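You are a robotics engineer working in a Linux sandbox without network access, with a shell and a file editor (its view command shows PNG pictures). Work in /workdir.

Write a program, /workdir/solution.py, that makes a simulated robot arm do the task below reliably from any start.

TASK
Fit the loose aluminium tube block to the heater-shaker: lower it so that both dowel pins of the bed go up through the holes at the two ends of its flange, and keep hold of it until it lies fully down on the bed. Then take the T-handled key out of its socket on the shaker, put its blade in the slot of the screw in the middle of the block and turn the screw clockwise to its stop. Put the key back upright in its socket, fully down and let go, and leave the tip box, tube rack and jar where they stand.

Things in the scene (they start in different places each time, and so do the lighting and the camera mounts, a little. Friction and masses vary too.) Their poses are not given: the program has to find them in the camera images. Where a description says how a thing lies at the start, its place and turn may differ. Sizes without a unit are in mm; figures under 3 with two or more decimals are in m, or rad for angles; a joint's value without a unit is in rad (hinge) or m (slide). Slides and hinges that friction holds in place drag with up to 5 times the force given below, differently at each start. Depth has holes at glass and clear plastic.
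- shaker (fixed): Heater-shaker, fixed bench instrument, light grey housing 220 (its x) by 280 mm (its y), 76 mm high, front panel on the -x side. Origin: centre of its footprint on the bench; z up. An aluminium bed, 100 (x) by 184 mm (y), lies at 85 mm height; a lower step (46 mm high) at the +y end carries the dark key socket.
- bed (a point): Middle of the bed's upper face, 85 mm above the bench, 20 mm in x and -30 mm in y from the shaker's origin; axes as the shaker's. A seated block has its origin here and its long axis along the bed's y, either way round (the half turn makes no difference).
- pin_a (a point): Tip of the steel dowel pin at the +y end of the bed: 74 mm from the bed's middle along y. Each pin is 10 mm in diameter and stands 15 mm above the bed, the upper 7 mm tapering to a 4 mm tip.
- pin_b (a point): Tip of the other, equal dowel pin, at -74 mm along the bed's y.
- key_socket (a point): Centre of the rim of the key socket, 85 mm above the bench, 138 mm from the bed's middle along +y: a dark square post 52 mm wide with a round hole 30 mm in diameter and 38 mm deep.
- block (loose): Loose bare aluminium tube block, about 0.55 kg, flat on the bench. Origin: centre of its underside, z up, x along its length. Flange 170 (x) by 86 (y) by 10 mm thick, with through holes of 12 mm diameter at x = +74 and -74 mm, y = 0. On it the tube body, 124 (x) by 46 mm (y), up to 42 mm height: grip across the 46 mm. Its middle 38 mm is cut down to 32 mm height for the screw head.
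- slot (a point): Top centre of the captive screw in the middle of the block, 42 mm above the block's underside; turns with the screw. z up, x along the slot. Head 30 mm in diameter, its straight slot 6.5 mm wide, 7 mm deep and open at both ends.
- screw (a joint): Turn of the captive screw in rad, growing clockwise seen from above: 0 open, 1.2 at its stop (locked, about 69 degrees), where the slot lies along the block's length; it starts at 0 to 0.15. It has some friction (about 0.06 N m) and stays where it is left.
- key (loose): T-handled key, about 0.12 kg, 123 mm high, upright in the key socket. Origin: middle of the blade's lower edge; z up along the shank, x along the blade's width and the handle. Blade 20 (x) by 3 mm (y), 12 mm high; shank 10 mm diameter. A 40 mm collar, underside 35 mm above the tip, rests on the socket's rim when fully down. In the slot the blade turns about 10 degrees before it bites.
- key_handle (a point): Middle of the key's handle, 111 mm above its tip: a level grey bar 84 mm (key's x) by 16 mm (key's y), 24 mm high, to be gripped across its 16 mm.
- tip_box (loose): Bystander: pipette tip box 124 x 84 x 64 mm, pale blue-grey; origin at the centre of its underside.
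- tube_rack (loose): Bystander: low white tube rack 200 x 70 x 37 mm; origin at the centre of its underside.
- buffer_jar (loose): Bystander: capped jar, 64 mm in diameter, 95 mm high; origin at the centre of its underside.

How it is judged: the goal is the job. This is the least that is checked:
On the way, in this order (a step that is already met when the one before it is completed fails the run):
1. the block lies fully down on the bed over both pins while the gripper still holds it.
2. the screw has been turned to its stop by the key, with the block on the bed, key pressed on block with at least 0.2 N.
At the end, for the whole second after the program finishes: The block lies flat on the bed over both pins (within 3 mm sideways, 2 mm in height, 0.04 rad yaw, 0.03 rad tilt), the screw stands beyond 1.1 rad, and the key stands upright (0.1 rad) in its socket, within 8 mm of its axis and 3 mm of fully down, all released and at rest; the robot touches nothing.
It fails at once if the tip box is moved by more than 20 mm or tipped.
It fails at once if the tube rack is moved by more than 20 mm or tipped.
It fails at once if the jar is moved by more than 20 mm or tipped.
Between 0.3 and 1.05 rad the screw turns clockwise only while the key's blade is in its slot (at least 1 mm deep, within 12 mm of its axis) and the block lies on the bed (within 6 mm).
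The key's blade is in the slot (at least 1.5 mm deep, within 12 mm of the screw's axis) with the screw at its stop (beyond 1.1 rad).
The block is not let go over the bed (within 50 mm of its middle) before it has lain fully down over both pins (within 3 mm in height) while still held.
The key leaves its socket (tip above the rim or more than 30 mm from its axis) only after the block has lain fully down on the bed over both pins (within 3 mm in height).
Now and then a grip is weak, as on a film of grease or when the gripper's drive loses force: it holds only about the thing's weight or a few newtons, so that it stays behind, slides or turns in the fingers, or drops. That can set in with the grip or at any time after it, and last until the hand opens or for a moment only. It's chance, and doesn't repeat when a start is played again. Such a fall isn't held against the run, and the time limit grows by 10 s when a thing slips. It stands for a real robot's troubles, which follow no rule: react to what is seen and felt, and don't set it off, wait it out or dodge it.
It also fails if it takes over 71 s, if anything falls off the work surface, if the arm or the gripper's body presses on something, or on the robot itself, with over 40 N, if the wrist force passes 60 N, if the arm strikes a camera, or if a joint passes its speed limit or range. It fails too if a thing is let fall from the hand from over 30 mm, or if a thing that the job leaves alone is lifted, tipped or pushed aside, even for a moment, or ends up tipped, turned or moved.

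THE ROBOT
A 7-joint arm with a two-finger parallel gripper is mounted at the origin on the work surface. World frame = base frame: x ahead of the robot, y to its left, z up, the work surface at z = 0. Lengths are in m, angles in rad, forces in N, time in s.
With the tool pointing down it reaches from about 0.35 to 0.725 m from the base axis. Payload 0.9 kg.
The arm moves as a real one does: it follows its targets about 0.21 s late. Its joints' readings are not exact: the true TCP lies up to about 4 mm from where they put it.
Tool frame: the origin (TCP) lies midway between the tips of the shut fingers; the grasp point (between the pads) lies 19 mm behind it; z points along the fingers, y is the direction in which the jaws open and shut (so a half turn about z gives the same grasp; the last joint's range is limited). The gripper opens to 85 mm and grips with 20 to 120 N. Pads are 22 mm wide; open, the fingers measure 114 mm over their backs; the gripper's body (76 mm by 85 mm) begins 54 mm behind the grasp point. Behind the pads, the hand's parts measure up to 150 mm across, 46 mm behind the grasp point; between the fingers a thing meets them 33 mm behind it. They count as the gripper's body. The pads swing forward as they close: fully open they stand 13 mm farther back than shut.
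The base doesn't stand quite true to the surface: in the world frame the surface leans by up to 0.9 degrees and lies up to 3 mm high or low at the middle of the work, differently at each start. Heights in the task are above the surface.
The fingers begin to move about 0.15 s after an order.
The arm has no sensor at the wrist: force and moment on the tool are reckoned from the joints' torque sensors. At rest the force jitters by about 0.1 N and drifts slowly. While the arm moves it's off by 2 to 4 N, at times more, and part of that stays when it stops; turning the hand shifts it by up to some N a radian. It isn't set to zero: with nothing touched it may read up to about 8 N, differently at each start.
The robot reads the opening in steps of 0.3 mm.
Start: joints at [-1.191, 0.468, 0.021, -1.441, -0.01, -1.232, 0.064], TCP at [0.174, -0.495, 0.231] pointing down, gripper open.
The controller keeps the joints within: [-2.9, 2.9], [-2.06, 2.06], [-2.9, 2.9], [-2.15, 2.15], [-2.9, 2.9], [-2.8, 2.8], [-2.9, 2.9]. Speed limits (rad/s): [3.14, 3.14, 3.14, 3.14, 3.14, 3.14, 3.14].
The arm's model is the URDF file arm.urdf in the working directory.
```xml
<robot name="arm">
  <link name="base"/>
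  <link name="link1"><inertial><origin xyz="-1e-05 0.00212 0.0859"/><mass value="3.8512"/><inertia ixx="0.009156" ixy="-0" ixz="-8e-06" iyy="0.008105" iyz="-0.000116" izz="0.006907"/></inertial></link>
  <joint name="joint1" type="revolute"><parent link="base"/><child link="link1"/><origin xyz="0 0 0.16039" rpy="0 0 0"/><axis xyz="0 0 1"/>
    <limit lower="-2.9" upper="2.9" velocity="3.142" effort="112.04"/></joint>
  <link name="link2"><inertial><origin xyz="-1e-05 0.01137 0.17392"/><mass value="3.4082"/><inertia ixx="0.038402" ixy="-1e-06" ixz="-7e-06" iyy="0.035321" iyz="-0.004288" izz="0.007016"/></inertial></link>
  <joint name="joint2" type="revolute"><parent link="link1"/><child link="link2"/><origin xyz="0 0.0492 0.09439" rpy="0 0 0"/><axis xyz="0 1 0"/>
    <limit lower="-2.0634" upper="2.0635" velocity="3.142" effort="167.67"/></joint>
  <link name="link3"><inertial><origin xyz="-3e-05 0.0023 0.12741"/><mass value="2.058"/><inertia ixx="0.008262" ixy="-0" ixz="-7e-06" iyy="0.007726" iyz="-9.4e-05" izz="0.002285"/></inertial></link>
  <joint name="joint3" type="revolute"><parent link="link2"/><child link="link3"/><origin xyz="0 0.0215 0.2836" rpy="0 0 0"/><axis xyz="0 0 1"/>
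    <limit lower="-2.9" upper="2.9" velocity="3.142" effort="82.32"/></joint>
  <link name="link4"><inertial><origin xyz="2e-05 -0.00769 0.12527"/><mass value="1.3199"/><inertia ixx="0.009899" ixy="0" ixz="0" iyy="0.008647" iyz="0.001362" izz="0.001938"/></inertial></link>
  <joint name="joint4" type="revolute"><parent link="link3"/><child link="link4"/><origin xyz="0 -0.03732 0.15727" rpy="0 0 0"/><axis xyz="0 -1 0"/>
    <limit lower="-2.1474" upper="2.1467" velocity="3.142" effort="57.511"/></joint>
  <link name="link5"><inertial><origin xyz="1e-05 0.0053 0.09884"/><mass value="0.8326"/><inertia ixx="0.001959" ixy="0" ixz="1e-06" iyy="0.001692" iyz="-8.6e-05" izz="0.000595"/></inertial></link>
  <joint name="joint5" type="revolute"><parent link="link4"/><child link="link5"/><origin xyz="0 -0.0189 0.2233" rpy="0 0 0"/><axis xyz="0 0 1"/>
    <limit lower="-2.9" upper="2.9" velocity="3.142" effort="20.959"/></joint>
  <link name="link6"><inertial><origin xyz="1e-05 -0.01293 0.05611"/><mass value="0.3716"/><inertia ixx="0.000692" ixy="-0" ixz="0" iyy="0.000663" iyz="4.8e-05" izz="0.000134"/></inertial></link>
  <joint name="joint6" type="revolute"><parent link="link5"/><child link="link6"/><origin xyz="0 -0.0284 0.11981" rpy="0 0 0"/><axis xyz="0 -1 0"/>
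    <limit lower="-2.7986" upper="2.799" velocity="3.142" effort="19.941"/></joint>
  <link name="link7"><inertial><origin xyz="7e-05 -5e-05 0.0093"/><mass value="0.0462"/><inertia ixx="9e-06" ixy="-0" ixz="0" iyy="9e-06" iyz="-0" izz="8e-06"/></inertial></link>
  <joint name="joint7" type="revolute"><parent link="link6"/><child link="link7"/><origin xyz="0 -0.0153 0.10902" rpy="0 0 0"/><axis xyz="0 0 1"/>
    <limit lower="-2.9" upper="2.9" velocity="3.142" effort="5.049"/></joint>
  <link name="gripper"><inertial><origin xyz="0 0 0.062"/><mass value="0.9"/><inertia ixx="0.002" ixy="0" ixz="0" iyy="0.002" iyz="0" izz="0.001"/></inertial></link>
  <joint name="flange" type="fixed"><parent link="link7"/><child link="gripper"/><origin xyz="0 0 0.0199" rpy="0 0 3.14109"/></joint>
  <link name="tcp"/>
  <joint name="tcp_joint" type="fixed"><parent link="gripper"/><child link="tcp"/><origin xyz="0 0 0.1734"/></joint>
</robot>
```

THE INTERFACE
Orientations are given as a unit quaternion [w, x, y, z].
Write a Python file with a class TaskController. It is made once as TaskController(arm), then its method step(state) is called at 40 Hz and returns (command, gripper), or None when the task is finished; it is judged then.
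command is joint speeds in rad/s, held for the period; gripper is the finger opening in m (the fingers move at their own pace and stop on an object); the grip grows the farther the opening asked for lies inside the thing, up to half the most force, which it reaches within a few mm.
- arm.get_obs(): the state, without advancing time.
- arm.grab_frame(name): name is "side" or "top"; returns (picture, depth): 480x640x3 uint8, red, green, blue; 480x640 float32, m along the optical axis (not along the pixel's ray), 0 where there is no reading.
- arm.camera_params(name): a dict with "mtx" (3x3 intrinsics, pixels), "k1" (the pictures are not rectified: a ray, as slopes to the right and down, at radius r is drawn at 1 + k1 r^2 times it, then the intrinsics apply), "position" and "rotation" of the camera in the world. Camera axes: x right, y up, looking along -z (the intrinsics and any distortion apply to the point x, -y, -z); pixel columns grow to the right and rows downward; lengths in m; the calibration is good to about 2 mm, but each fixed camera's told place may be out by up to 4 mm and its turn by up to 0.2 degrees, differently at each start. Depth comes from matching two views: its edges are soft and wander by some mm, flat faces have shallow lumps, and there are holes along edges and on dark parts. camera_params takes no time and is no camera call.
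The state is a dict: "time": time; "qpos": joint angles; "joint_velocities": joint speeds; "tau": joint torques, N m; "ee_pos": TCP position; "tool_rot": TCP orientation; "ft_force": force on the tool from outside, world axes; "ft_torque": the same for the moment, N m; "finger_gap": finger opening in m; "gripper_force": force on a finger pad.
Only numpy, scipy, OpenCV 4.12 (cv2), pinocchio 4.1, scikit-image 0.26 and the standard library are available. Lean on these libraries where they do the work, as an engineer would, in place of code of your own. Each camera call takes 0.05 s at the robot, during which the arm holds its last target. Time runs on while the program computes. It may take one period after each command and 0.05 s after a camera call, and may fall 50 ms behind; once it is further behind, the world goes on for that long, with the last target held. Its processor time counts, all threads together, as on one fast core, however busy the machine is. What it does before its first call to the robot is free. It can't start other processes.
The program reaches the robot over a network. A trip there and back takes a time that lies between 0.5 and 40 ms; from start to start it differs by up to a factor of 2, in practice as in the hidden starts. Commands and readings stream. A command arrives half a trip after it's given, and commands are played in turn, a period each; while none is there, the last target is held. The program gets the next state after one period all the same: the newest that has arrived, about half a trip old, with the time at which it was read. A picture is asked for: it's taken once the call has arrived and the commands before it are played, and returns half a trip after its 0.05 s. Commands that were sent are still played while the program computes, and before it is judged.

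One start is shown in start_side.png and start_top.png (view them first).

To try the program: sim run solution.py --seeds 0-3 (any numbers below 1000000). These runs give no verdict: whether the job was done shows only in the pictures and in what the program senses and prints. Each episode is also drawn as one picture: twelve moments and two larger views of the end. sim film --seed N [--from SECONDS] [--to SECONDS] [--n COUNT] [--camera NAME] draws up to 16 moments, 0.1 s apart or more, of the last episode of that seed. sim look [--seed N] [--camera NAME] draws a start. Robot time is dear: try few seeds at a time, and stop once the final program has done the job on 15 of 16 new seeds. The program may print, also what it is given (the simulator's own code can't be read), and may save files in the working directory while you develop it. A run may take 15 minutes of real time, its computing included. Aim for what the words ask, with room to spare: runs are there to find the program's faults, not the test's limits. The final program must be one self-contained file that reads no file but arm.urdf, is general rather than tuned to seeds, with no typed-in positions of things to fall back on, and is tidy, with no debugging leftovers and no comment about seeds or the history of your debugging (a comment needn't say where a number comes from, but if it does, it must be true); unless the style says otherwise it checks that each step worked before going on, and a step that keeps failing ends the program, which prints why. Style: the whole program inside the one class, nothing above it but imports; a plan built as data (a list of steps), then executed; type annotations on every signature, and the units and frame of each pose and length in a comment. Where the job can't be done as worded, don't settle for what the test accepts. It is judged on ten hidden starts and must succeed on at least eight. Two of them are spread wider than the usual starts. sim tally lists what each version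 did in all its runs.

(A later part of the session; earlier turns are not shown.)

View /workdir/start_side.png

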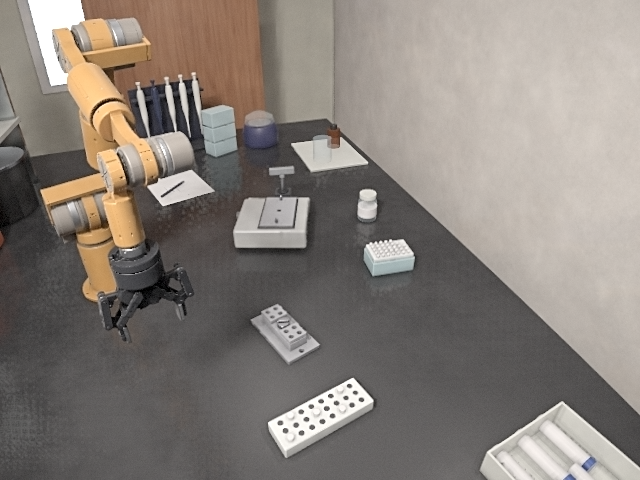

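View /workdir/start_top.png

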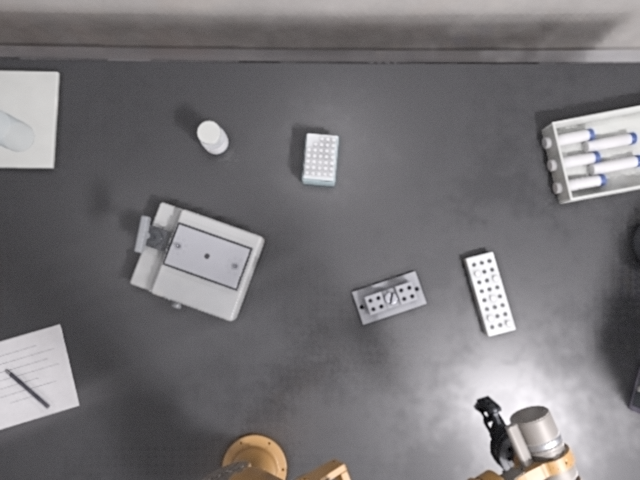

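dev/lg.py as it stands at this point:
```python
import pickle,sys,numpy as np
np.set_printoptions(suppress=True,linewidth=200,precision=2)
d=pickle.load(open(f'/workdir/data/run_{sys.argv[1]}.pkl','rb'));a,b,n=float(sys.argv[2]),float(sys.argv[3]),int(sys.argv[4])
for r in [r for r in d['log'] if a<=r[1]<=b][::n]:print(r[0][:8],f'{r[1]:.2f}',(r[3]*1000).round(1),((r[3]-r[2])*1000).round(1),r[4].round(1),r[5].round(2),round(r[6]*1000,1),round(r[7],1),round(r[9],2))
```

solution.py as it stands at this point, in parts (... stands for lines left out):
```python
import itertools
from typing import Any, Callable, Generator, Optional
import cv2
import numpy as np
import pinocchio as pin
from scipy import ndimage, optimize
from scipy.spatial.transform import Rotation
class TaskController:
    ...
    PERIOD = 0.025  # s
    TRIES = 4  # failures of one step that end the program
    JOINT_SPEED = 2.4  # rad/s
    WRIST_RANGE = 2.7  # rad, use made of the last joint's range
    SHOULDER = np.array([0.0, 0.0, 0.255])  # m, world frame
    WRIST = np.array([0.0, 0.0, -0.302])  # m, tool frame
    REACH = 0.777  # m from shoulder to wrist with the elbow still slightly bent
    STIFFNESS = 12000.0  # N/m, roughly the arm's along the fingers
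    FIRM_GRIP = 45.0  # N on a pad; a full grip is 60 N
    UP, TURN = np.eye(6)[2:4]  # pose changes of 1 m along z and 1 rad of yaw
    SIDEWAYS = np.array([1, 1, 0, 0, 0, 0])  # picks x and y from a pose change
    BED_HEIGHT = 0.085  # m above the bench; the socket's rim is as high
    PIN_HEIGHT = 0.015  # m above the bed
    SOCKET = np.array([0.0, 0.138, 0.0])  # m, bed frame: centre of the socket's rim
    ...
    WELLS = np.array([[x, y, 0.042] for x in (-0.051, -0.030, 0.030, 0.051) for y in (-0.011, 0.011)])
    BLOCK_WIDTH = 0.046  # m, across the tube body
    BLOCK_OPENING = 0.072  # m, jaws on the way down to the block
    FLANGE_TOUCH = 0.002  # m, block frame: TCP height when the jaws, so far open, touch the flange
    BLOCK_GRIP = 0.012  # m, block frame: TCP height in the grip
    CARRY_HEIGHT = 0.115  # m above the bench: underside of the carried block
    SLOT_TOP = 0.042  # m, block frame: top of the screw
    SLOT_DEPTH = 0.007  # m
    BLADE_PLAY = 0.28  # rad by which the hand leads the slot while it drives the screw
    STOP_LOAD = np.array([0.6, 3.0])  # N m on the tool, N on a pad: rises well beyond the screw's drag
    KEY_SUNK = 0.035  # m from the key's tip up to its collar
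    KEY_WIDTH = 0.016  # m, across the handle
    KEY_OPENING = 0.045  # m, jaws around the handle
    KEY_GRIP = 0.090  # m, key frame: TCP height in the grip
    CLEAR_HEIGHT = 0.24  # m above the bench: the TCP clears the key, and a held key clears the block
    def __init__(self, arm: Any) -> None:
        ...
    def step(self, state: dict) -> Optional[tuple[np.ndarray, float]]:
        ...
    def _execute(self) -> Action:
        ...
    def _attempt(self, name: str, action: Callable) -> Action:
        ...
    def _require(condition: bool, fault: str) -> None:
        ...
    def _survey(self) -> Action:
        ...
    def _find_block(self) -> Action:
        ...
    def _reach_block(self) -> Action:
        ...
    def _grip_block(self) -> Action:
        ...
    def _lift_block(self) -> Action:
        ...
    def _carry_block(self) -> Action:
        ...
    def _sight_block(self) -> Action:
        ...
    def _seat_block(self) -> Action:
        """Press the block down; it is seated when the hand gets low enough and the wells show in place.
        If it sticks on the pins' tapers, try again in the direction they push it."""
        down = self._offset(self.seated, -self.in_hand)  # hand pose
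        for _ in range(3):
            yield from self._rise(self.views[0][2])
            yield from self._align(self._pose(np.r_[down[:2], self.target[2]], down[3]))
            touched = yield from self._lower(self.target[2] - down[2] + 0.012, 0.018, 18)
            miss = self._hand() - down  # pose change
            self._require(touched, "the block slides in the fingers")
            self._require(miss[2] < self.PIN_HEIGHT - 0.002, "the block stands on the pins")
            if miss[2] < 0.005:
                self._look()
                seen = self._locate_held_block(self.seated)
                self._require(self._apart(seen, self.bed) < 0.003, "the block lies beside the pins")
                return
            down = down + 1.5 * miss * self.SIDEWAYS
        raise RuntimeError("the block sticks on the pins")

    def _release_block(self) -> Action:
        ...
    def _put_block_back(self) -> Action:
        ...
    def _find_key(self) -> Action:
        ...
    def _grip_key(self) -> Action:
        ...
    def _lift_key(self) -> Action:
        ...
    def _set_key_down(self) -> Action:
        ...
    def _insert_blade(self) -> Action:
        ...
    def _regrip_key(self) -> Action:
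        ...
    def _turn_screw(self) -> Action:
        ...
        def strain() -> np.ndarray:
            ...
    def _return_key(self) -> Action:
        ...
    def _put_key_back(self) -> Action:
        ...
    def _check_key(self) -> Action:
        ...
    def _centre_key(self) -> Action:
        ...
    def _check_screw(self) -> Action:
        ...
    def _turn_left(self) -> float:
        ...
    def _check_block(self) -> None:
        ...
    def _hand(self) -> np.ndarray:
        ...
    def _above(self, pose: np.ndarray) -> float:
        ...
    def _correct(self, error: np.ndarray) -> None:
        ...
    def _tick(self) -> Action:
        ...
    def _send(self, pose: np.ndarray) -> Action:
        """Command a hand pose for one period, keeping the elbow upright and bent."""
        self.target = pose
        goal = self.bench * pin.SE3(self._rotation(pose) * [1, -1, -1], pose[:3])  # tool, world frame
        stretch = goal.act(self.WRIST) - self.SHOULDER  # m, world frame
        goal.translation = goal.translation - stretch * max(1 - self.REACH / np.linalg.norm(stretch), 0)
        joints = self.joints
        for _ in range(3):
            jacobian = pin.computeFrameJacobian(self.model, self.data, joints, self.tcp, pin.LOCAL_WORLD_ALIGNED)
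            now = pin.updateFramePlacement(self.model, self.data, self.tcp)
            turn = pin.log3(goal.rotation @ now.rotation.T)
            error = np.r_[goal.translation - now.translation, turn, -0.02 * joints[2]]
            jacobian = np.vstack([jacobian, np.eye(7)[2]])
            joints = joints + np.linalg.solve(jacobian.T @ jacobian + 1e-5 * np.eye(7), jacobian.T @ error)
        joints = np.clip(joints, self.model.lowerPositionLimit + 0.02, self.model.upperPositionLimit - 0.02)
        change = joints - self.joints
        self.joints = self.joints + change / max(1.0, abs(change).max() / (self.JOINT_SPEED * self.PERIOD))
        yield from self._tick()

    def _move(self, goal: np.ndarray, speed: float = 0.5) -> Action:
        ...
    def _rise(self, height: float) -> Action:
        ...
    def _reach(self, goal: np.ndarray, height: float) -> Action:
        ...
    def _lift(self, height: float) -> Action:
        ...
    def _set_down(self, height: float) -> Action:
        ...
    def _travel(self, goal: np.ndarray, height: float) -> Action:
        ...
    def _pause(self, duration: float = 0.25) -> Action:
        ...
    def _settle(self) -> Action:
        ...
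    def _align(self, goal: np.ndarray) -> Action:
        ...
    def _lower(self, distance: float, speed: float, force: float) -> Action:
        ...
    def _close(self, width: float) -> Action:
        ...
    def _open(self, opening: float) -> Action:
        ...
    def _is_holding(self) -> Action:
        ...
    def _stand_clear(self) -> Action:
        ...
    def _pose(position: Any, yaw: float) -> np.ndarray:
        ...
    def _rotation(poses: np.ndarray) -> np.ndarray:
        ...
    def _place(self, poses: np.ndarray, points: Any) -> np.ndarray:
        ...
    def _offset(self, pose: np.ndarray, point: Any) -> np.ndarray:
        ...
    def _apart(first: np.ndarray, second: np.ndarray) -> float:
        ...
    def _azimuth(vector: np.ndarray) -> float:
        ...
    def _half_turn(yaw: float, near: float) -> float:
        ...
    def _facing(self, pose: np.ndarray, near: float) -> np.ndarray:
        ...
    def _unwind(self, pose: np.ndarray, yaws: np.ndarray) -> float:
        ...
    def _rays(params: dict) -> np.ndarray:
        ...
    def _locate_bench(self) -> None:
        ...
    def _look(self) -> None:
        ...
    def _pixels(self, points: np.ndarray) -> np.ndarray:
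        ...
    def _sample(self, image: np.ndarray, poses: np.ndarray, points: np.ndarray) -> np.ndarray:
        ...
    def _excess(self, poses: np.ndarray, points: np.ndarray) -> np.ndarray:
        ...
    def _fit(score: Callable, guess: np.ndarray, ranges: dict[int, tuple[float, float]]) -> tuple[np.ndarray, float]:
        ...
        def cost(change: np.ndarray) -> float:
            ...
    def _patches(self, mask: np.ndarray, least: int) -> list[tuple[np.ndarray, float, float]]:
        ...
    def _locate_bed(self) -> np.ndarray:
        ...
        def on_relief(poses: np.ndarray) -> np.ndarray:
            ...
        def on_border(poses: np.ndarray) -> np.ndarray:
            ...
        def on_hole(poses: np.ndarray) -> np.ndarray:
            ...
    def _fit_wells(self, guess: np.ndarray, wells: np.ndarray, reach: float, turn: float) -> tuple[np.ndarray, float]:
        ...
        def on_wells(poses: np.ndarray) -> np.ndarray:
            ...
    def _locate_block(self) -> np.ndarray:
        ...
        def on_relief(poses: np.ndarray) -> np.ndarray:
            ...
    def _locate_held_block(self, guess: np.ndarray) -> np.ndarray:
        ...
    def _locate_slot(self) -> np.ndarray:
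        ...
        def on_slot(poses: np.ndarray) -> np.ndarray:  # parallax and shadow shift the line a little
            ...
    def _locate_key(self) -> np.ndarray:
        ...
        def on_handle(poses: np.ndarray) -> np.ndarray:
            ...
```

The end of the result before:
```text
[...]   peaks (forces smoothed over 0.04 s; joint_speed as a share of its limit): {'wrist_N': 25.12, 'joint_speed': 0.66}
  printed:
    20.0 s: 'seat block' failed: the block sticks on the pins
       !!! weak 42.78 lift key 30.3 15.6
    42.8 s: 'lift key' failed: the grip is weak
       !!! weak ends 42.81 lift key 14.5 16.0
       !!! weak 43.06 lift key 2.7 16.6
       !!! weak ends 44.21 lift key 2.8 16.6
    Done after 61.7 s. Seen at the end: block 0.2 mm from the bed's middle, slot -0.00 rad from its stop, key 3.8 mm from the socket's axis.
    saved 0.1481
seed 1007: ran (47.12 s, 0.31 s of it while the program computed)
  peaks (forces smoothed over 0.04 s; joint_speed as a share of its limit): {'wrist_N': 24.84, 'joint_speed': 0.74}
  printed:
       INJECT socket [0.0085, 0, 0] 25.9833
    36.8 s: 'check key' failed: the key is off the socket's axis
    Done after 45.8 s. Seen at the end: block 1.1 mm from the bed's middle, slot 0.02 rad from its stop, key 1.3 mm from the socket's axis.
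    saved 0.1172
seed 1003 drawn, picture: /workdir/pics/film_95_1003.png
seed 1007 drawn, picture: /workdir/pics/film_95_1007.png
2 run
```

```bash
cd /workdir; python dev/lg.py 0.1481 5 8.2 6; echo; python dev/lg.py 0.1481 12 20.2 7; echo; python dev/lg.py 0.1481 34 36.3 6
```

```text
grip blo 5.02 [  519.2  -211.7     8.7 -1523.     -0.6    -1.3] [ 0.6 -0.3  4.3  0.  -0.6 -1.3] [-1.1  4.8  4.5] [-0.05  0.15 -0.19] 72.0 0.0 -0.37
grip blo 5.17 [  519.2  -211.7     6.4 -1523.     -0.6    -1.3] [ 0.6 -0.3  4.3  0.  -0.6 -1.3] [-0.6  4.2  4.5] [-0.14  0.1  -0.11] 72.0 0.0 -0.31
grip blo 5.32 [  519.2  -211.7     4.2 -1523.     -0.6    -1.3] [ 0.6 -0.3  4.3  0.  -0.6 -1.3] [0.9 4.3 3.8] [-0.03 -0.09  0.1 ] 72.0 0.0 -0.09
grip blo 5.47 [  519.3  -211.8     2.1 -1522.7    -0.7    -1.5] [ 0.7 -0.3  1.5  0.4 -0.7 -1.5] [-1.2  5.7 15.3] [ 0.15 -0.12  0.18] 72.0 5.3 -0.01
grip blo 5.62 [  519.7  -212.      2.1 -1522.7    -1.4    -3. ] [ 1.1 -0.5  1.4  0.4 -1.4 -3. ] [-2.5  5.7 15.3] [0.32 0.03 0.06] 72.0 5.9 -0.12
grip blo 5.77 [  519.7  -212.      2.  -1522.7    -1.4    -3. ] [ 1.1 -0.5 -3.3  0.4 -1.4 -3. ] [-2.4  5.7 15.4] [0.31 0.03 0.06] 72.0 5.9 -0.12
grip blo 5.92 [  519.6  -212.      2.1 -1522.8    -1.3    -2.7] [ 1.  -0.5 -9.9  0.3 -1.3 -2.7] [0.7 3.8 8.7] [-0.1  -0.31 -0.04] 72.0 2.5 -0.13
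grip blo 6.07 [  517.4  -211.1     5.5 -1522.7     1.      3.5] [-1.2  0.4 -6.5  0.4  1.   3.5] [1.8 4.6 4. ] [ 0.01 -0.19  0.23] 72.0 0.0 0.15
grip blo 6.22 [  517.4  -211.1     9.5 -1522.6     0.7     2.5] [-1.2  0.4 -2.5  0.4  0.7  2.5] [1.7 4.2 4.5] [-0.14 -0.19  0.23] 72.0 0.0 0.23
grip blo 6.37 [  518.3  -211.4    11.4 -1522.6     0.      0.5] [-0.3  0.1 -0.6  0.4  0.   0.5] [1.5 3.8 2.6] [ 0.1  -0.17  0.19] 72.0 0.0 0.24
grip blo 6.52 [  518.8  -211.5    12.1 -1522.6    -0.3    -0.5] [ 0.1 -0.1  0.1  0.4 -0.3 -0.5] [1.8 2.8 2.2] [ 0.03 -0.21  0.24] 72.0 0.0 0.36
grip blo 6.67 [  519.   -211.6    12.4 -1522.6    -0.5    -1. ] [ 0.4 -0.1  0.4  0.5 -0.5 -1. ] [1.  3.2 3.3] [-0.09 -0.11  0.13] 72.0 0.0 0.31
grip blo 6.82 [  519.1  -211.6    12.5 -1522.8    -0.6    -1.2] [ 0.5 -0.2  0.5  0.3 -0.6 -1.2] [0.9 2.9 3.1] [-0.1  -0.1   0.11] 69.4 0.0 0.31
grip blo 6.97 [  519.6  -211.7    12.7 -1522.8    -0.9    -2.2] [ 1.  -0.2  0.7  0.3 -0.9 -2.2] [4.2 2.8 6.3] [-0.13 -0.62  0.06] 47.9 1.1 0.24
grip blo 7.12 [  519.7  -211.8    13.3 -1522.9    -0.8    -2.1] [ 1.1 -0.3  1.3  0.1 -0.8 -2.1] [ 1.3  4.4 -0.7] [-0.05 -0.16  0.17] 44.7 65.5 0.38
lift blo 7.27 [  519.7  -211.8    13.3 -1522.9    -0.8    -2.1] [ 1.1 -0.3 -2.4  0.1 -0.8 -2.1] [ 1.3  4.3 -0.7] [-0.06 -0.16  0.18] 44.7 65.5 0.4
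lift blo 7.42 [  519.3  -211.6    13.7 -1523.1    -0.4    -0.9] [  0.6  -0.2 -26.3   0.   -0.4  -0.9] [ 1.8  3.9 -2.3] [-0.21 -0.21  0.17] 44.7 65.4 0.39
lift blo 7.57 [  516.8  -210.6    25.8 -1523.2     2.1     5.3] [ -1.9   0.9 -49.8  -0.2   2.1   5.3] [ 0.7  2.1 -3.9] [-0.23 -0.09  0.18] 44.7 65.4 0.37
lift blo 7.72 [  518.3  -210.8    54.3 -1523.1     1.3     1.8] [ -0.3   0.6 -54.8  -0.1   1.3   1.8] [ 1.4  4.1 -2.9] [-0.02 -0.16  0.16] 44.7 65.4 0.36
lift blo 7.87 [  519.1  -210.7    87.2 -1523.      1.1    -0.1] [  0.5   0.8 -39.4   0.1   1.1  -0.1] [ 1.   4.7 -2.1] [ 0.01 -0.1   0.1 ] 44.7 65.4 0.3
carry bl 8.02 [  519.6  -210.6   113.2 -1522.8     0.5    -2.6] [  1.    0.4 -13.8   1.5   0.5  -2.6] [ 0.2  4.3 -1.1] [-0.03  0.01 -0.  ] 44.7 65.4 0.2
carry bl 8.17 [  519.3  -210.4   123.5 -1525.4     0.8    -2.3] [ -1.  -19.   -3.5  51.2   0.8  -2.3] [ 0.4  2.1 -3.4] [-0.08 -0.05  0.02] 44.7 65.4 0.24

seat blo 12.01 [  546.8   125.    127.9 -1404.      0.2    -1.5] [-0.5 -1.6  0.6 52.   0.2 -1.5] [ 0.   3.2 -2.9] [-0.09 -0.06  0.04] 44.0 69.0 0.25
seat blo 12.18 [  547.5   126.3   127.8 -1442.5     0.2    -1.4] [ 0.2 -0.3  0.6 13.6  0.2 -1.4] [ 0.4  2.6 -3.1] [-0.13 -0.08  0.09] 44.0 69.0 0.28
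seat blo 12.36 [  547.7   126.5   127.9 -1453.1     0.2    -1.5] [ 0.8 -0.2  1.5  2.9  0.2 -1.5] [ 1.3  3.2 -4.4] [ 0.15 -0.18  0.21] 44.0 69.0 0.41
seat blo 12.53 [  547.7   126.6   127.8 -1455.5     0.1    -1.2] [ 0.7 -0.1  4.6  0.5  0.1 -1.2] [ 0.1  2.7 -4.1] [ 0.05 -0.03  0.04] 44.0 69.0 0.23
seat blo 12.71 [  548.8   127.    126.2 -1455.9     0.6    -3.9] [ 1.9  0.3  6.1  0.2  0.6 -3.9] [-1.5  3.3 -3.2] [-0.    0.18 -0.25] 44.0 69.0 -0.07
seat blo 12.88 [  547.9   126.8   122.4 -1456.      0.1    -2.2] [ 1.   0.   5.5  0.1  0.1 -2.2] [-0.6  2.4 -1.8] [-0.33  0.06 -0.08] 44.0 69.0 0.12
seat blo 13.06 [  547.6   126.7   119.  -1456.     -0.1    -1.8] [ 0.7 -0.1  5.3  0.  -0.1 -1.8] [ 1.1  3.3 -2.3] [-0.18 -0.16  0.18] 44.0 69.0 0.37
seat blo 13.23 [  547.5   126.3   115.9 -1455.9    -0.8    -1.5] [ 0.6 -0.4  5.3  0.2 -0.8 -1.5] [-1.7  2.1 -1. ] [-0.57  0.22 -0.22] 44.0 69.1 -0.02
seat blo 13.41 [  547.2   125.6   112.7 -1454.9    -2.9    -0.9] [ 0.3 -1.1  5.2  1.1 -2.9 -0.9] [ 0.5 -3.  -1.9] [-1.55 -0.09  0.12] 44.0 69.0 0.26
seat blo 13.58 [  547.    125.5   109.3 -1454.9    -3.1    -0.3] [ 0.1 -1.2  5.   1.2 -3.1 -0.3] [ 0.3 -3.6 -2. ] [-1.46 -0.05  0.22] 44.0 69.1 0.28
seat blo 13.76 [  547.    125.5   106.2 -1454.9    -3.     -0.2] [ 0.1 -1.2  5.   1.2 -3.  -0.2] [-0.6 -1.9 -1. ] [-1.14  0.06  0.2 ] 44.0 69.3 0.28
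seat blo 13.93 [  547.    125.5   105.8 -1454.9    -2.9    -0.5] [ 0.1 -1.2  2.4  1.2 -2.9 -0.5] [-10.7  -1.2  20.4] [-0.86  1.49  0.13] 44.0 71.7 0.22
seat blo 14.11 [  547.    125.5   105.8 -1454.9    -2.9    -0.5] [ 0.1 -1.2  2.   1.2 -2.9 -0.5] [-11.4  -1.2  22. ] [-0.88  1.64  0.13] 44.0 71.8 0.21
seat blo 14.28 [  547.    125.5   105.8 -1454.9    -2.9    -0.4] [  0.1  -1.2 -13.6   1.2  -2.9  -0.4] [-9.1 -0.9 20.4] [-0.83  1.2   0.14] 44.0 71.6 0.23
seat blo 14.46 [  546.5   125.2   109.8 -1454.7    -4.1     2.5] [ -0.4  -1.5 -17.5   1.4  -4.1   2.5] [ 2.3 -4.2 -5.9] [-1.34 -0.68 -0.12] 44.0 68.8 -0.08
seat blo 14.63 [  546.    126.2   120.6 -1454.9    -2.4     3.7] [-0.9  1.1 -6.7  1.1 -2.4  3.7] [ 1.4  3.  -1.5] [-0.26 -0.22  0.25] 44.0 69.0 0.44
seat blo 14.81 [  546.5   126.6   125.4 -1455.1    -0.9     0.7] [-0.3  1.5 -1.8  1.  -0.9  0.7] [ 1.3  3.4 -2.7] [-0.05 -0.19  0.22] 44.0 69.0 0.01
seat blo 14.98 [  546.7   126.7   127.  -1453.6    -0.2    -0.4] [-0.2  1.7 -0.3  2.4 -0.2 -0.4] [ 0.7  4.  -3.4] [ 0.1  -0.12  0.13] 44.0 69.0 -0.06
seat blo 15.16 [  547.    126.    127.5 -1454.6     0.1    -1. ] [ 0.1  1.   0.3  1.5  0.1 -1. ] [ 0.5  3.7 -4.9] [ 0.28 -0.07  0.09] 44.0 69.0 -0.1
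seat blo 15.33 [  547.2   125.4   127.8 -1455.5     0.2    -1.3] [ 0.7  0.8  0.5  0.6  0.2 -1.3] [ 0.7  4.2 -5. ] [ 0.34 -0.1   0.12] 44.0 69.0 -0.07
seat blo 15.51 [  547.3   125.1   127.9 -1455.7     0.2    -1.5] [ 0.8  0.5  3.8  0.3  0.2 -1.5] [ 0.6  4.4 -4.7] [ 0.34 -0.09  0.1 ] 44.0 69.0 -0.1
seat blo 15.68 [  548.3   125.3   127.9 -1456.      1.4    -4.6] [ 1.8  0.7  6.9  0.1  1.4 -4.6] [-0.3  5.1 -5.2] [ 0.5   0.03 -0.06] 44.0 69.0 -0.26
seat blo 15.86 [  548.2   125.2   125.8 -1456.      1.9    -6.4] [ 1.7  0.6  7.9  0.1  1.9 -6.4] [-0.2  4.  -3. ] [0.08 0.   0.01] 44.0 69.0 -0.19
seat blo 16.03 [  547.3   125.    120.9 -1456.      1.     -3.2] [ 0.9  0.3  6.2  0.1  1.  -3.2] [ 0.6  2.5 -2.6] [-0.19 -0.09  0.1 ] 44.0 69.0 -0.08
seat blo 16.21 [  547.1   124.8   117.  -1456.      0.6    -2. ] [ 0.6  0.2  5.4  0.1  0.6 -2. ] [ 0.7  3.1 -2.6] [-0.15 -0.12  0.12] 44.0 69.0 -0.07
seat blo 16.38 [  547.    124.8   113.6 -1456.      0.5    -1.6] [ 0.6  0.2  5.2  0.1  0.5 -1.6] [ 0.6  1.8 -3.7] [-0.15 -0.1   0.11] 44.0 69.0 -0.09
seat blo 16.56 [  547.    124.8   110.3 -1456.      0.4    -1.5] [ 0.5  0.1  5.1  0.1  0.4 -1.5] [ 0.2  2.7 -4.3] [ 0.06 -0.04  0.04] 44.0 69.0 -0.15
seat blo 16.73 [  547.    124.8   107.2 -1456.      0.4    -1.5] [ 0.6  0.1  5.1  0.1  0.4 -1.5] [-0.   4.8 -1.8] [ 0.08 -0.05  0.07] 44.0 69.1 -0.12
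seat blo 16.91 [  547.2   124.8   105.8 -1456.      0.6    -2.1] [ 0.7  0.2  2.5  0.1  0.6 -2.1] [-6.7  5.2 14.3] [0.08 0.91 0.04] 44.0 70.9 -0.13
seat blo 17.08 [  547.2   124.8   105.8 -1456.      0.6    -2.4] [ 0.8  0.2  2.5  0.1  0.6 -2.4] [-9.3  5.  22.2] [0.   1.46 0.06] 44.0 71.6 -0.13
seat blo 17.26 [  547.2   124.8   105.8 -1456.      0.6    -2.5] [ 0.8  0.2 -8.1  0.1  0.6 -2.5] [-9.3  5.  22.2] [0.01 1.47 0.04] 44.0 71.6 -0.13
seat blo 17.43 [  546.2   124.5   107.1 -1455.1    -0.5     1.5] [ -0.3  -0.2 -20.2   1.   -0.5   1.5] [ 2.5  4.6 -4.5] [ 0.01 -0.64  0.39] 44.0 68.9 0.14
seat blo 17.61 [  545.5   124.3   119.8 -1455.2    -1.      3.9] [-1.9 -0.5 -7.5  0.8 -1.   3.9] [-0.3  3.4 -1.4] [-0.17  0.    0.04] 44.0 69.0 0.26
seat blo 17.78 [  546.7   124.7   125.7 -1455.6    -0.      0.6] [-0.8 -0.1 -1.6  0.5 -0.   0.6] [-1.1  3.7 -1.3] [-0.21  0.1  -0.14] 44.0 69.0 0.04
seat blo 17.96 [  547.3   124.9   127.  -1455.7     0.2    -0.1] [-0.1  0.1 -0.3  0.4  0.2 -0.1] [-0.8  2.4 -1.3] [-0.42  0.06 -0.1 ] 44.0 69.0 0.09
seat blo 18.13 [  547.6   125.    127.5 -1455.8     0.4    -0.8] [ 0.4  0.5  0.3  0.3  0.4 -0.8] [-0.8  3.  -1.9] [-0.24  0.07 -0.1 ] 44.0 69.0 0.09
seat blo 18.31 [  547.7   125.    127.7 -1455.8     0.4    -1. ] [ 0.5  0.5  3.6  0.3  0.4 -1. ] [-0.9  3.2 -1.7] [-0.27  0.09 -0.11] 44.0 69.0 0.06
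seat blo 18.48 [  548.5   125.2   127.7 -1455.8     1.2    -3.8] [ 1.3  0.7  6.7  0.3  1.2 -3.8] [-1.6  2.8 -2.3] [-0.24  0.17 -0.21] 44.0 69.0 -0.09
seat blo 18.66 [  549.1   125.3   125.9 -1455.8     2.     -6.9] [ 1.9  0.9  8.1  0.3  2.  -6.9] [-1.2  4.1 -1.5] [-0.14  0.12 -0.14] 44.0 69.0 -0.07
seat blo 18.83 [  548.1   124.9   120.9 -1456.2     1.     -3.2] [ 0.9  0.4  6.2 -0.1  1.  -3.2] [-0.8  2.4 -1.7] [-0.37  0.08 -0.1 ] 44.0 69.0 -0.07
seat blo 19.01 [  547.9   124.7   117.  -1456.4     0.6    -2. ] [ 0.7  0.2  5.4 -0.3  0.6 -2. ] [-1.4  4.  -3.7] [ 0.13  0.15 -0.18] 44.0 69.0 -0.2
seat blo 19.18 [  547.8   124.6   113.6 -1456.4     0.5    -1.6] [ 0.6  0.1  5.2 -0.4  0.5 -1.6] [-0.5  3.8 -3.4] [ 0.06  0.04 -0.04] 44.0 69.0 -0.12
seat blo 19.36 [  547.6   124.5   110.3 -1456.5     0.3    -1.2] [ 0.4  0.   5.1 -0.4  0.3 -1.2] [-0.1  3.4 -3.6] [0.05 0.01 0.07] 44.0 69.0 -0.09
seat blo 19.53 [  547.7   124.5   107.2 -1456.5     0.3    -1.3] [ 0.5  0.   5.1 -0.4  0.3 -1.3] [-0.2  3.3 -0.7] [-0.27  0.    0.11] 44.0 69.1 -0.1
seat blo 19.71 [  547.8   124.6   105.8 -1456.2     0.4    -1.6] [ 0.6  0.1  6.9 -0.1  0.4 -1.6] [-7.6  5.2 15.7] [0.06 1.06 0.13] 44.0 71.0 -0.08
seat blo 19.88 [  547.8   124.6   105.8 -1456.2     0.5    -2. ] [ 0.6  0.1  2.5 -0.1  0.5 -2. ] [-11.6   5.   25.3] [0.05 1.86 0.1 ] 44.0 72.0 -0.12
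seat blo 20.06 [  547.8   124.6   105.8 -1456.2     0.5    -2. ] [ 0.6  0.1  2.5 -0.1  0.5 -2. ] [-11.5   4.9  25.2] [0.06 1.85 0.1 ] 44.0 72.0 -0.11

seat blo 34.00 [  547.6   127.7   127.3 -1455.3     0.2    -0.7] [ 1.3  0.3  4.1  0.7  0.2 -0.7] [ 0.1  3.1 -3.2] [-0.03 -0.04  0.06] 44.7 64.2 0.24
seat blo 34.15 [  547.1   127.6   125.9 -1455.8     0.5    -1.9] [ 0.8  0.2  5.3  0.3  0.5 -1.9] [ 0.5  4.4 -2.9] [ 0.06 -0.09  0.11] 44.7 64.2 0.31
seat blo 34.30 [  547.1   127.6   124.1 -1455.9     0.9    -3.4] [ 0.9  0.2  6.2  0.2  0.9 -3.4] [ 0.3  3.9 -3.2] [ 0.08 -0.05  0.05] 44.7 64.2 0.24
seat blo 34.45 [  546.9   127.5   120.7 -1456.      0.5    -2.2] [ 0.6  0.1  5.6  0.1  0.5 -2.2] [ 1.2  3.4 -2.9] [-0.05 -0.17  0.2 ] 44.7 64.2 0.39
seat blo 34.60 [  546.8   127.5   117.7 -1456.      0.3    -1.7] [ 0.5  0.1  5.2  0.1  0.3 -1.7] [ 0.1  3.9 -4. ] [ 0.17 -0.03  0.05] 44.7 64.2 0.23
seat blo 34.75 [  546.8   127.4   114.9 -1456.      0.3    -1.5] [ 0.5  0.1  5.1  0.1  0.3 -1.5] [ 0.3  3.3 -4.1] [ 0.1  -0.05  0.06] 44.7 64.2 0.24
seat blo 34.90 [  546.8   127.4   112.1 -1456.      0.2    -1.5] [ 0.5  0.1  5.1  0.1  0.2 -1.5] [ 0.4  3.6 -3.4] [ 0.05 -0.06  0.08] 44.7 64.2 0.25
seat blo 35.05 [  546.8   127.4   109.4 -1456.      0.2    -1.5] [ 0.5  0.1  5.1  0.1  0.2 -1.5] [ 0.6  2.7 -1.7] [-0.31 -0.09  0.08] 44.7 64.2 0.24
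seat blo 35.20 [  546.8   127.4   106.7 -1456.      0.2    -1.5] [ 0.5  0.1  5.1  0.1  0.2 -1.5] [-0.3  2.2 -1.2] [-0.42  0.   -0.03] 44.7 64.2 0.11
seat blo 35.35 [  546.8   127.4   104.  -1456.      0.1    -1.5] [ 0.5  0.1  5.1  0.1  0.1 -1.5] [ 0.9  3.5 -3. ] [ 0.   -0.14  0.16] 44.7 64.2 0.28
seat blo 35.50 [  546.8   127.2   101.3 -1456.3    -0.1    -1.6] [ 0.6 -0.1  5.1 -0.2 -0.1 -1.6] [ 1.   3.4 -2.2] [-0.14 -0.15  0.16] 44.7 64.2 0.26
seat blo 35.65 [  546.8   127.2    98.6 -1456.3    -0.1    -1.6] [ 0.6 -0.2  5.1 -0.3 -0.1 -1.6] [ 0.4  2.8 -1.7] [-0.3  -0.07  0.07] 44.7 64.2 0.14
seat blo 35.80 [  546.9   127.2    97.9 -1456.3    -0.3    -1.8] [ 0.6 -0.2  2.5 -0.3 -0.3 -1.8] [-5.8  2.7 16.8] [-0.19  1.12  0.11] 44.7 66.3 0.16
seat blo 35.95 [  546.9   127.2    97.8 -1456.3    -0.5    -2. ] [ 0.6 -0.2  2.5 -0.2 -0.5 -2. ] [-8.1  2.8 23.6] [-0.23  1.64  0.11] 44.7 67.3 0.18
release  36.25 [  546.9   127.2    97.8 -1456.3    -0.5    -2. ] [ 0.6 -0.2  2.5 -0.2 -0.5 -2. ] [-7.9  2.6 23.6] [-0.25  1.63  0.12] 44.7 67.2 0.19
```

```bash
cd /workdir; python - <<'E'
s=open('solution.py').read()
a='''        for _ in range(3):
            yield from self._rise(self.views[0][2])'''
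assert a in s
s=s.replace(a,a.replace("range(3)","range(2)")).replace('"the block sticks on the pins"','"the hand stops too high for a seated block"')
open('solution.py','w').write(s)
E
sim run solution.py --seeds 2000-2007 | grep -v -E "printed|drawn"
```

```text
seed 2000: ran (38.18 s, 0.4 s of it while the program computed)
  peaks (forces smoothed over 0.04 s; joint_speed as a share of its limit): {'wrist_N': 21.17, 'joint_speed': 0.54}
    Done after 36.9 s. Seen at the end: block 0.0 mm from the bed's middle, slot -0.01 rad from its stop, key 1.4 mm from the socket's axis.
seed 2001: ran (38.7 s, 0.36 s of it while the program computed)
  peaks (forces smoothed over 0.04 s; joint_speed as a share of its limit): {'wrist_N': 21.88, 'joint_speed': 0.54}
    Done after 37.4 s. Seen at the end: block 0.2 mm from the bed's middle, slot 0.00 rad from its stop, key 3.0 mm from the socket's axis.
seed 2002: ran (40.16 s, 0.42 s of it while the program computed)
  peaks (forces smoothed over 0.04 s; joint_speed as a share of its limit): {'wrist_N': 26.19, 'joint_speed': 0.54}
    Done after 38.8 s. Seen at the end: block 0.6 mm from the bed's middle, slot -0.01 rad from its stop, key 1.4 mm from the socket's axis.
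seed 2003: ran (43.91 s, 0.38 s of it while the program computed)
  peaks (forces smoothed over 0.04 s; joint_speed as a share of its limit): {'wrist_N': 27.1, 'joint_speed': 0.54}
    7.4 s: 'lift block' failed: the grip is weak
    Done after 42.6 s. Seen at the end: block 0.7 mm from the bed's middle, slot 0.00 rad from its stop, key 2.7 mm from the socket's axis.
seed 2004: ran (37.81 s, 0.31 s of it while the program computed)
  peaks (forces smoothed over 0.04 s; joint_speed as a share of its limit): {'wrist_N': 22.39, 'joint_speed': 0.54}
    Done after 36.5 s. Seen at the end: block 0.2 mm from the bed's middle, slot 0.01 rad from its stop, key 1.2 mm from the socket's axis.
seed 2005: ran (37.94 s, 0.32 s of it while the program computed)
  peaks (forces smoothed over 0.04 s; joint_speed as a share of its limit): {'wrist_N': 26.51, 'joint_speed': 0.54}
    Done after 36.6 s. Seen at the end: block 0.4 mm from the bed's middle, slot 0.02 rad from its stop, key 0.4 mm from the socket's axis.
seed 2006: ran (38.92 s, 0.32 s of it while the program computed)
  peaks (forces smoothed over 0.04 s; joint_speed as a share of its limit): {'wrist_N': 22.78, 'joint_speed': 0.54}
    Done after 37.6 s. Seen at the end: block 1.3 mm from the bed's middle, slot 0.00 rad from its stop, key 3.7 mm from the socket's axis.
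seed 2007: ran (38.76 s, 0.38 s of it while the program computed)
  peaks (forces smoothed over 0.04 s; joint_speed as a share of its limit): {'wrist_N': 24.16, 'joint_speed': 0.54}
    Done after 37.4 s. Seen at the end: block 0.8 mm from the bed's middle, slot 0.03 rad from its stop, key 0.4 mm from the socket's axis.
8 run
```

```bash
cd /workdir; sim run solution.py --seeds 2008-2015 | grep -v -E "printed|drawn"; ls -t pics | head -3; python - <<'E'
import glob,cv2,numpy as np
ims=[]
for s in range(2000,2016):
    f=sorted(glob.glob(f'/workdir/pics/film_*_{s}.png'))[-1];im=cv2.imread(f)
    ims.append(cv2.resize(im[675+80:675+340,60:500],None,fx=1.15,fy=1.15,interpolation=cv2.INTER_CUBIC))
cv2.imwrite('/workdir/dev/a.png',np.vstack([np.hstack(ims[i:i+4]) for i in range(0,16,4)]))
E
```

View /workdir/dev/a.png

```text
seed 2008: ran (39.08 s, 0.33 s of it while the program computed)
  peaks (forces smoothed over 0.04 s; joint_speed as a share of its limit): {'wrist_N': 23.53, 'joint_speed': 0.54}
    Done after 37.8 s. Seen at the end: block 0.6 mm from the bed's middle, slot -0.03 rad from its stop, key 0.2 mm from the socket's axis.
seed 2009: ran (39.03 s, 0.38 s of it while the program computed)
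  peaks (forces smoothed over 0.04 s; joint_speed as a share of its limit): {'wrist_N': 21.85, 'joint_speed': 0.54}
    Done after 37.7 s. Seen at the end: block 0.5 mm from the bed's middle, slot 0.01 rad from its stop, key 1.7 mm from the socket's axis.
seed 2010: ran (47.34 s, 0.47 s of it while the program computed)
  peaks (forces smoothed over 0.04 s; joint_speed as a share of its limit): {'wrist_N': 24.19, 'joint_speed': 0.74}
    36.9 s: 'check key' failed: the key is off the socket's axis
    Done after 46.0 s. Seen at the end: block 0.6 mm from the bed's middle, slot 0.03 rad from its stop, key 0.8 mm from the socket's axis.
seed 2011: ran (38.19 s, 0.36 s of it while the program computed)
  peaks (forces smoothed over 0.04 s; joint_speed as a share of its limit): {'wrist_N': 23.6, 'joint_speed': 0.54}
    Done after 36.9 s. Seen at the end: block 0.4 mm from the bed's middle, slot 0.00 rad from its stop, key 0.5 mm from the socket's axis.
seed 2012: ran (37.93 s, 0.28 s of it while the program computed)
  peaks (forces smoothed over 0.04 s; joint_speed as a share of its limit): {'wrist_N': 22.64, 'joint_speed': 0.54}
    Done after 36.6 s. Seen at the end: block 1.0 mm from the bed's middle, slot -0.01 rad from its stop, key 1.8 mm from the socket's axis.
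seed 2013: ran (57.33 s, 0.33 s of it while the program computed)
  peaks (forces smoothed over 0.04 s; joint_speed as a share of its limit): {'wrist_N': 25.18, 'joint_speed': 0.54}
    17.6 s: 'seat block' failed: the hand stops too high for a seated block
    Done after 56.0 s. Seen at the end: block 0.3 mm from the bed's middle, slot 0.01 rad from its stop, key 1.4 mm from the socket's axis.
seed 2014: ran (37.93 s, 0.33 s of it while the program computed)
  peaks (forces smoothed over 0.04 s; joint_speed as a share of its limit): {'wrist_N': 22.46, 'joint_speed': 0.54}
    Done after 36.6 s. Seen at the end: block 0.6 mm from the bed's middle, slot -0.00 rad from its stop, key 2.0 mm from the socket's axis.
seed 2015: ran (38.02 s, 0.35 s of it while the program computed)
  peaks (forces smoothed over 0.04 s; joint_speed as a share of its limit): {'wrist_N': 23.01, 'joint_speed': 0.54}
    Done after 36.7 s. Seen at the end: block 0.8 mm from the bed's middle, slot -0.01 rad from its stop, key 1.5 mm from the socket's axis.
8 run
film_111_2015.png
film_111_2014.png
film_111_2013.png
```

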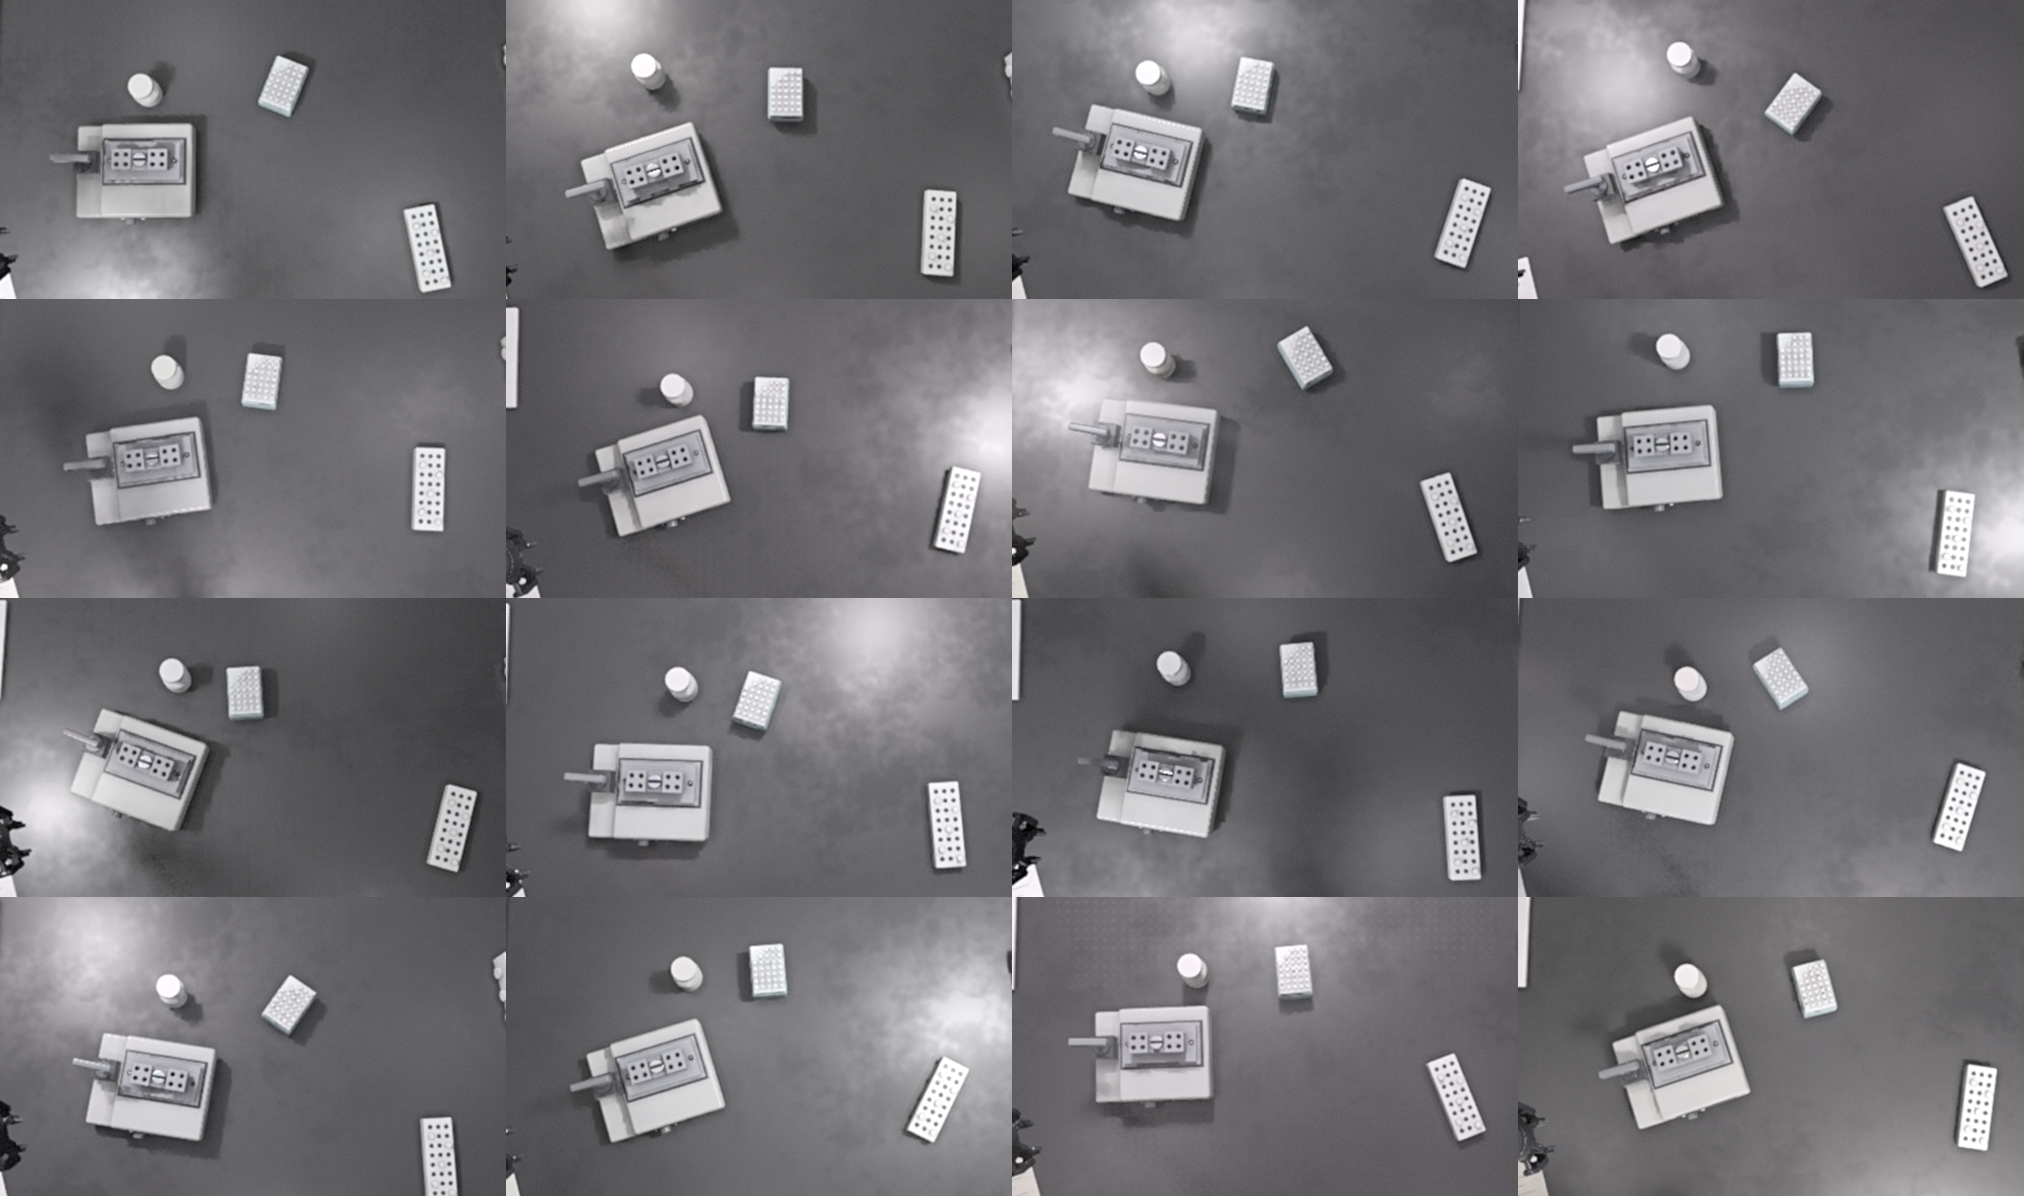

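```bash
cd /workdir && sim tally; ls -la; wc -l solution.py; python -c "import ast;t=ast.parse(open('solution.py').read());print([type(n).__name__ for n in t.body])"
```

```text
versions 1-5: 18 runs
version 6, dev/d.py: 4 runs, on seeds 2-5; peak wrist force 26 N, highest fall 0 mm, largest shift of a thing to be left alone 0 mm
version 7, dev/d.py: 3 runs, on seeds 2-4; peak wrist force 26 N, highest fall 70 mm, largest shift of a thing to be left alone 0 mm
version 8, dev/d.py: 4 runs, on seeds 2-5; peak wrist force 46 N, highest fall 247 mm, largest shift of a thing to be left alone 0 mm
version 9, dev/cap.py: 40 runs, on seeds 100-139; peak wrist force 0 N, highest fall 0 mm, largest shift of a thing to be left alone 0 mm
version 10, dev/d.py: 4 runs, on seeds 2-5; peak wrist force 28 N, highest fall 10 mm, largest shift of a thing to be left alone 0 mm
version 11, dev/d.py: 3 runs, on seeds 2-3,5; peak wrist force 27 N, highest fall 10 mm, largest shift of a thing to be left alone 0 mm
version 12, dev/d.py: 2 runs, on seeds 3,5; peak wrist force 27 N, highest fall 0 mm, largest shift of a thing to be left alone 0 mm
version 13, dev/d.py: 4 runs, on seeds 3,122,135,138; peak wrist force 24 N, highest fall 0 mm, largest shift of a thing to be left alone 0 mm
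version 14, solution.py: 8 runs, on seeds 1000-1007; peak wrist force 27 N, highest fall 0 mm, largest shift of a thing to be left alone 0 mm
version 15, dev/d.py: 3 runs, on seeds 1003,1005,1007; peak wrist force 25 N, highest fall 0 mm, largest shift of a thing to be left alone 0 mm
version 16, dev/d.py: 2 runs, on seeds 1003,1007; peak wrist force 25 N, highest fall 0 mm, largest shift of a thing to be left alone 0 mm
version 17, solution.py as it stands: 16 runs, on seeds 2000-2015; peak wrist force 27 N, highest fall 0 mm, largest shift of a thing to be left alone 0 mm
total 832
drwxr-xr-x  5 agent agent   4096 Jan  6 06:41 .
drwxr-xr-x 23 root  root    4096 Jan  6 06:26 ..
-rw-r--r--  1 agent agent   3454 Jan  1  1970 arm.urdf
drwxr-xr-x  2 agent agent   4096 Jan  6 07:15 data
drwxr-xr-x  2 agent agent   4096 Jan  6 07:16 dev
drwxr-xr-x  2 agent agent   4096 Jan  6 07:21 pics
-rw-r--r--  1 agent agent  44553 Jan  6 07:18 solution.py
-rw-r--r--  1 agent agent 415927 Jan  1  1970 start_side.png
-rw-r--r--  1 agent agent 364501 Jan  1  1970 start_top.png
794 solution.py
['Import', 'ImportFrom', 'Import', 'Import', 'Import', 'ImportFrom', 'ImportFrom', 'ClassDef']
```

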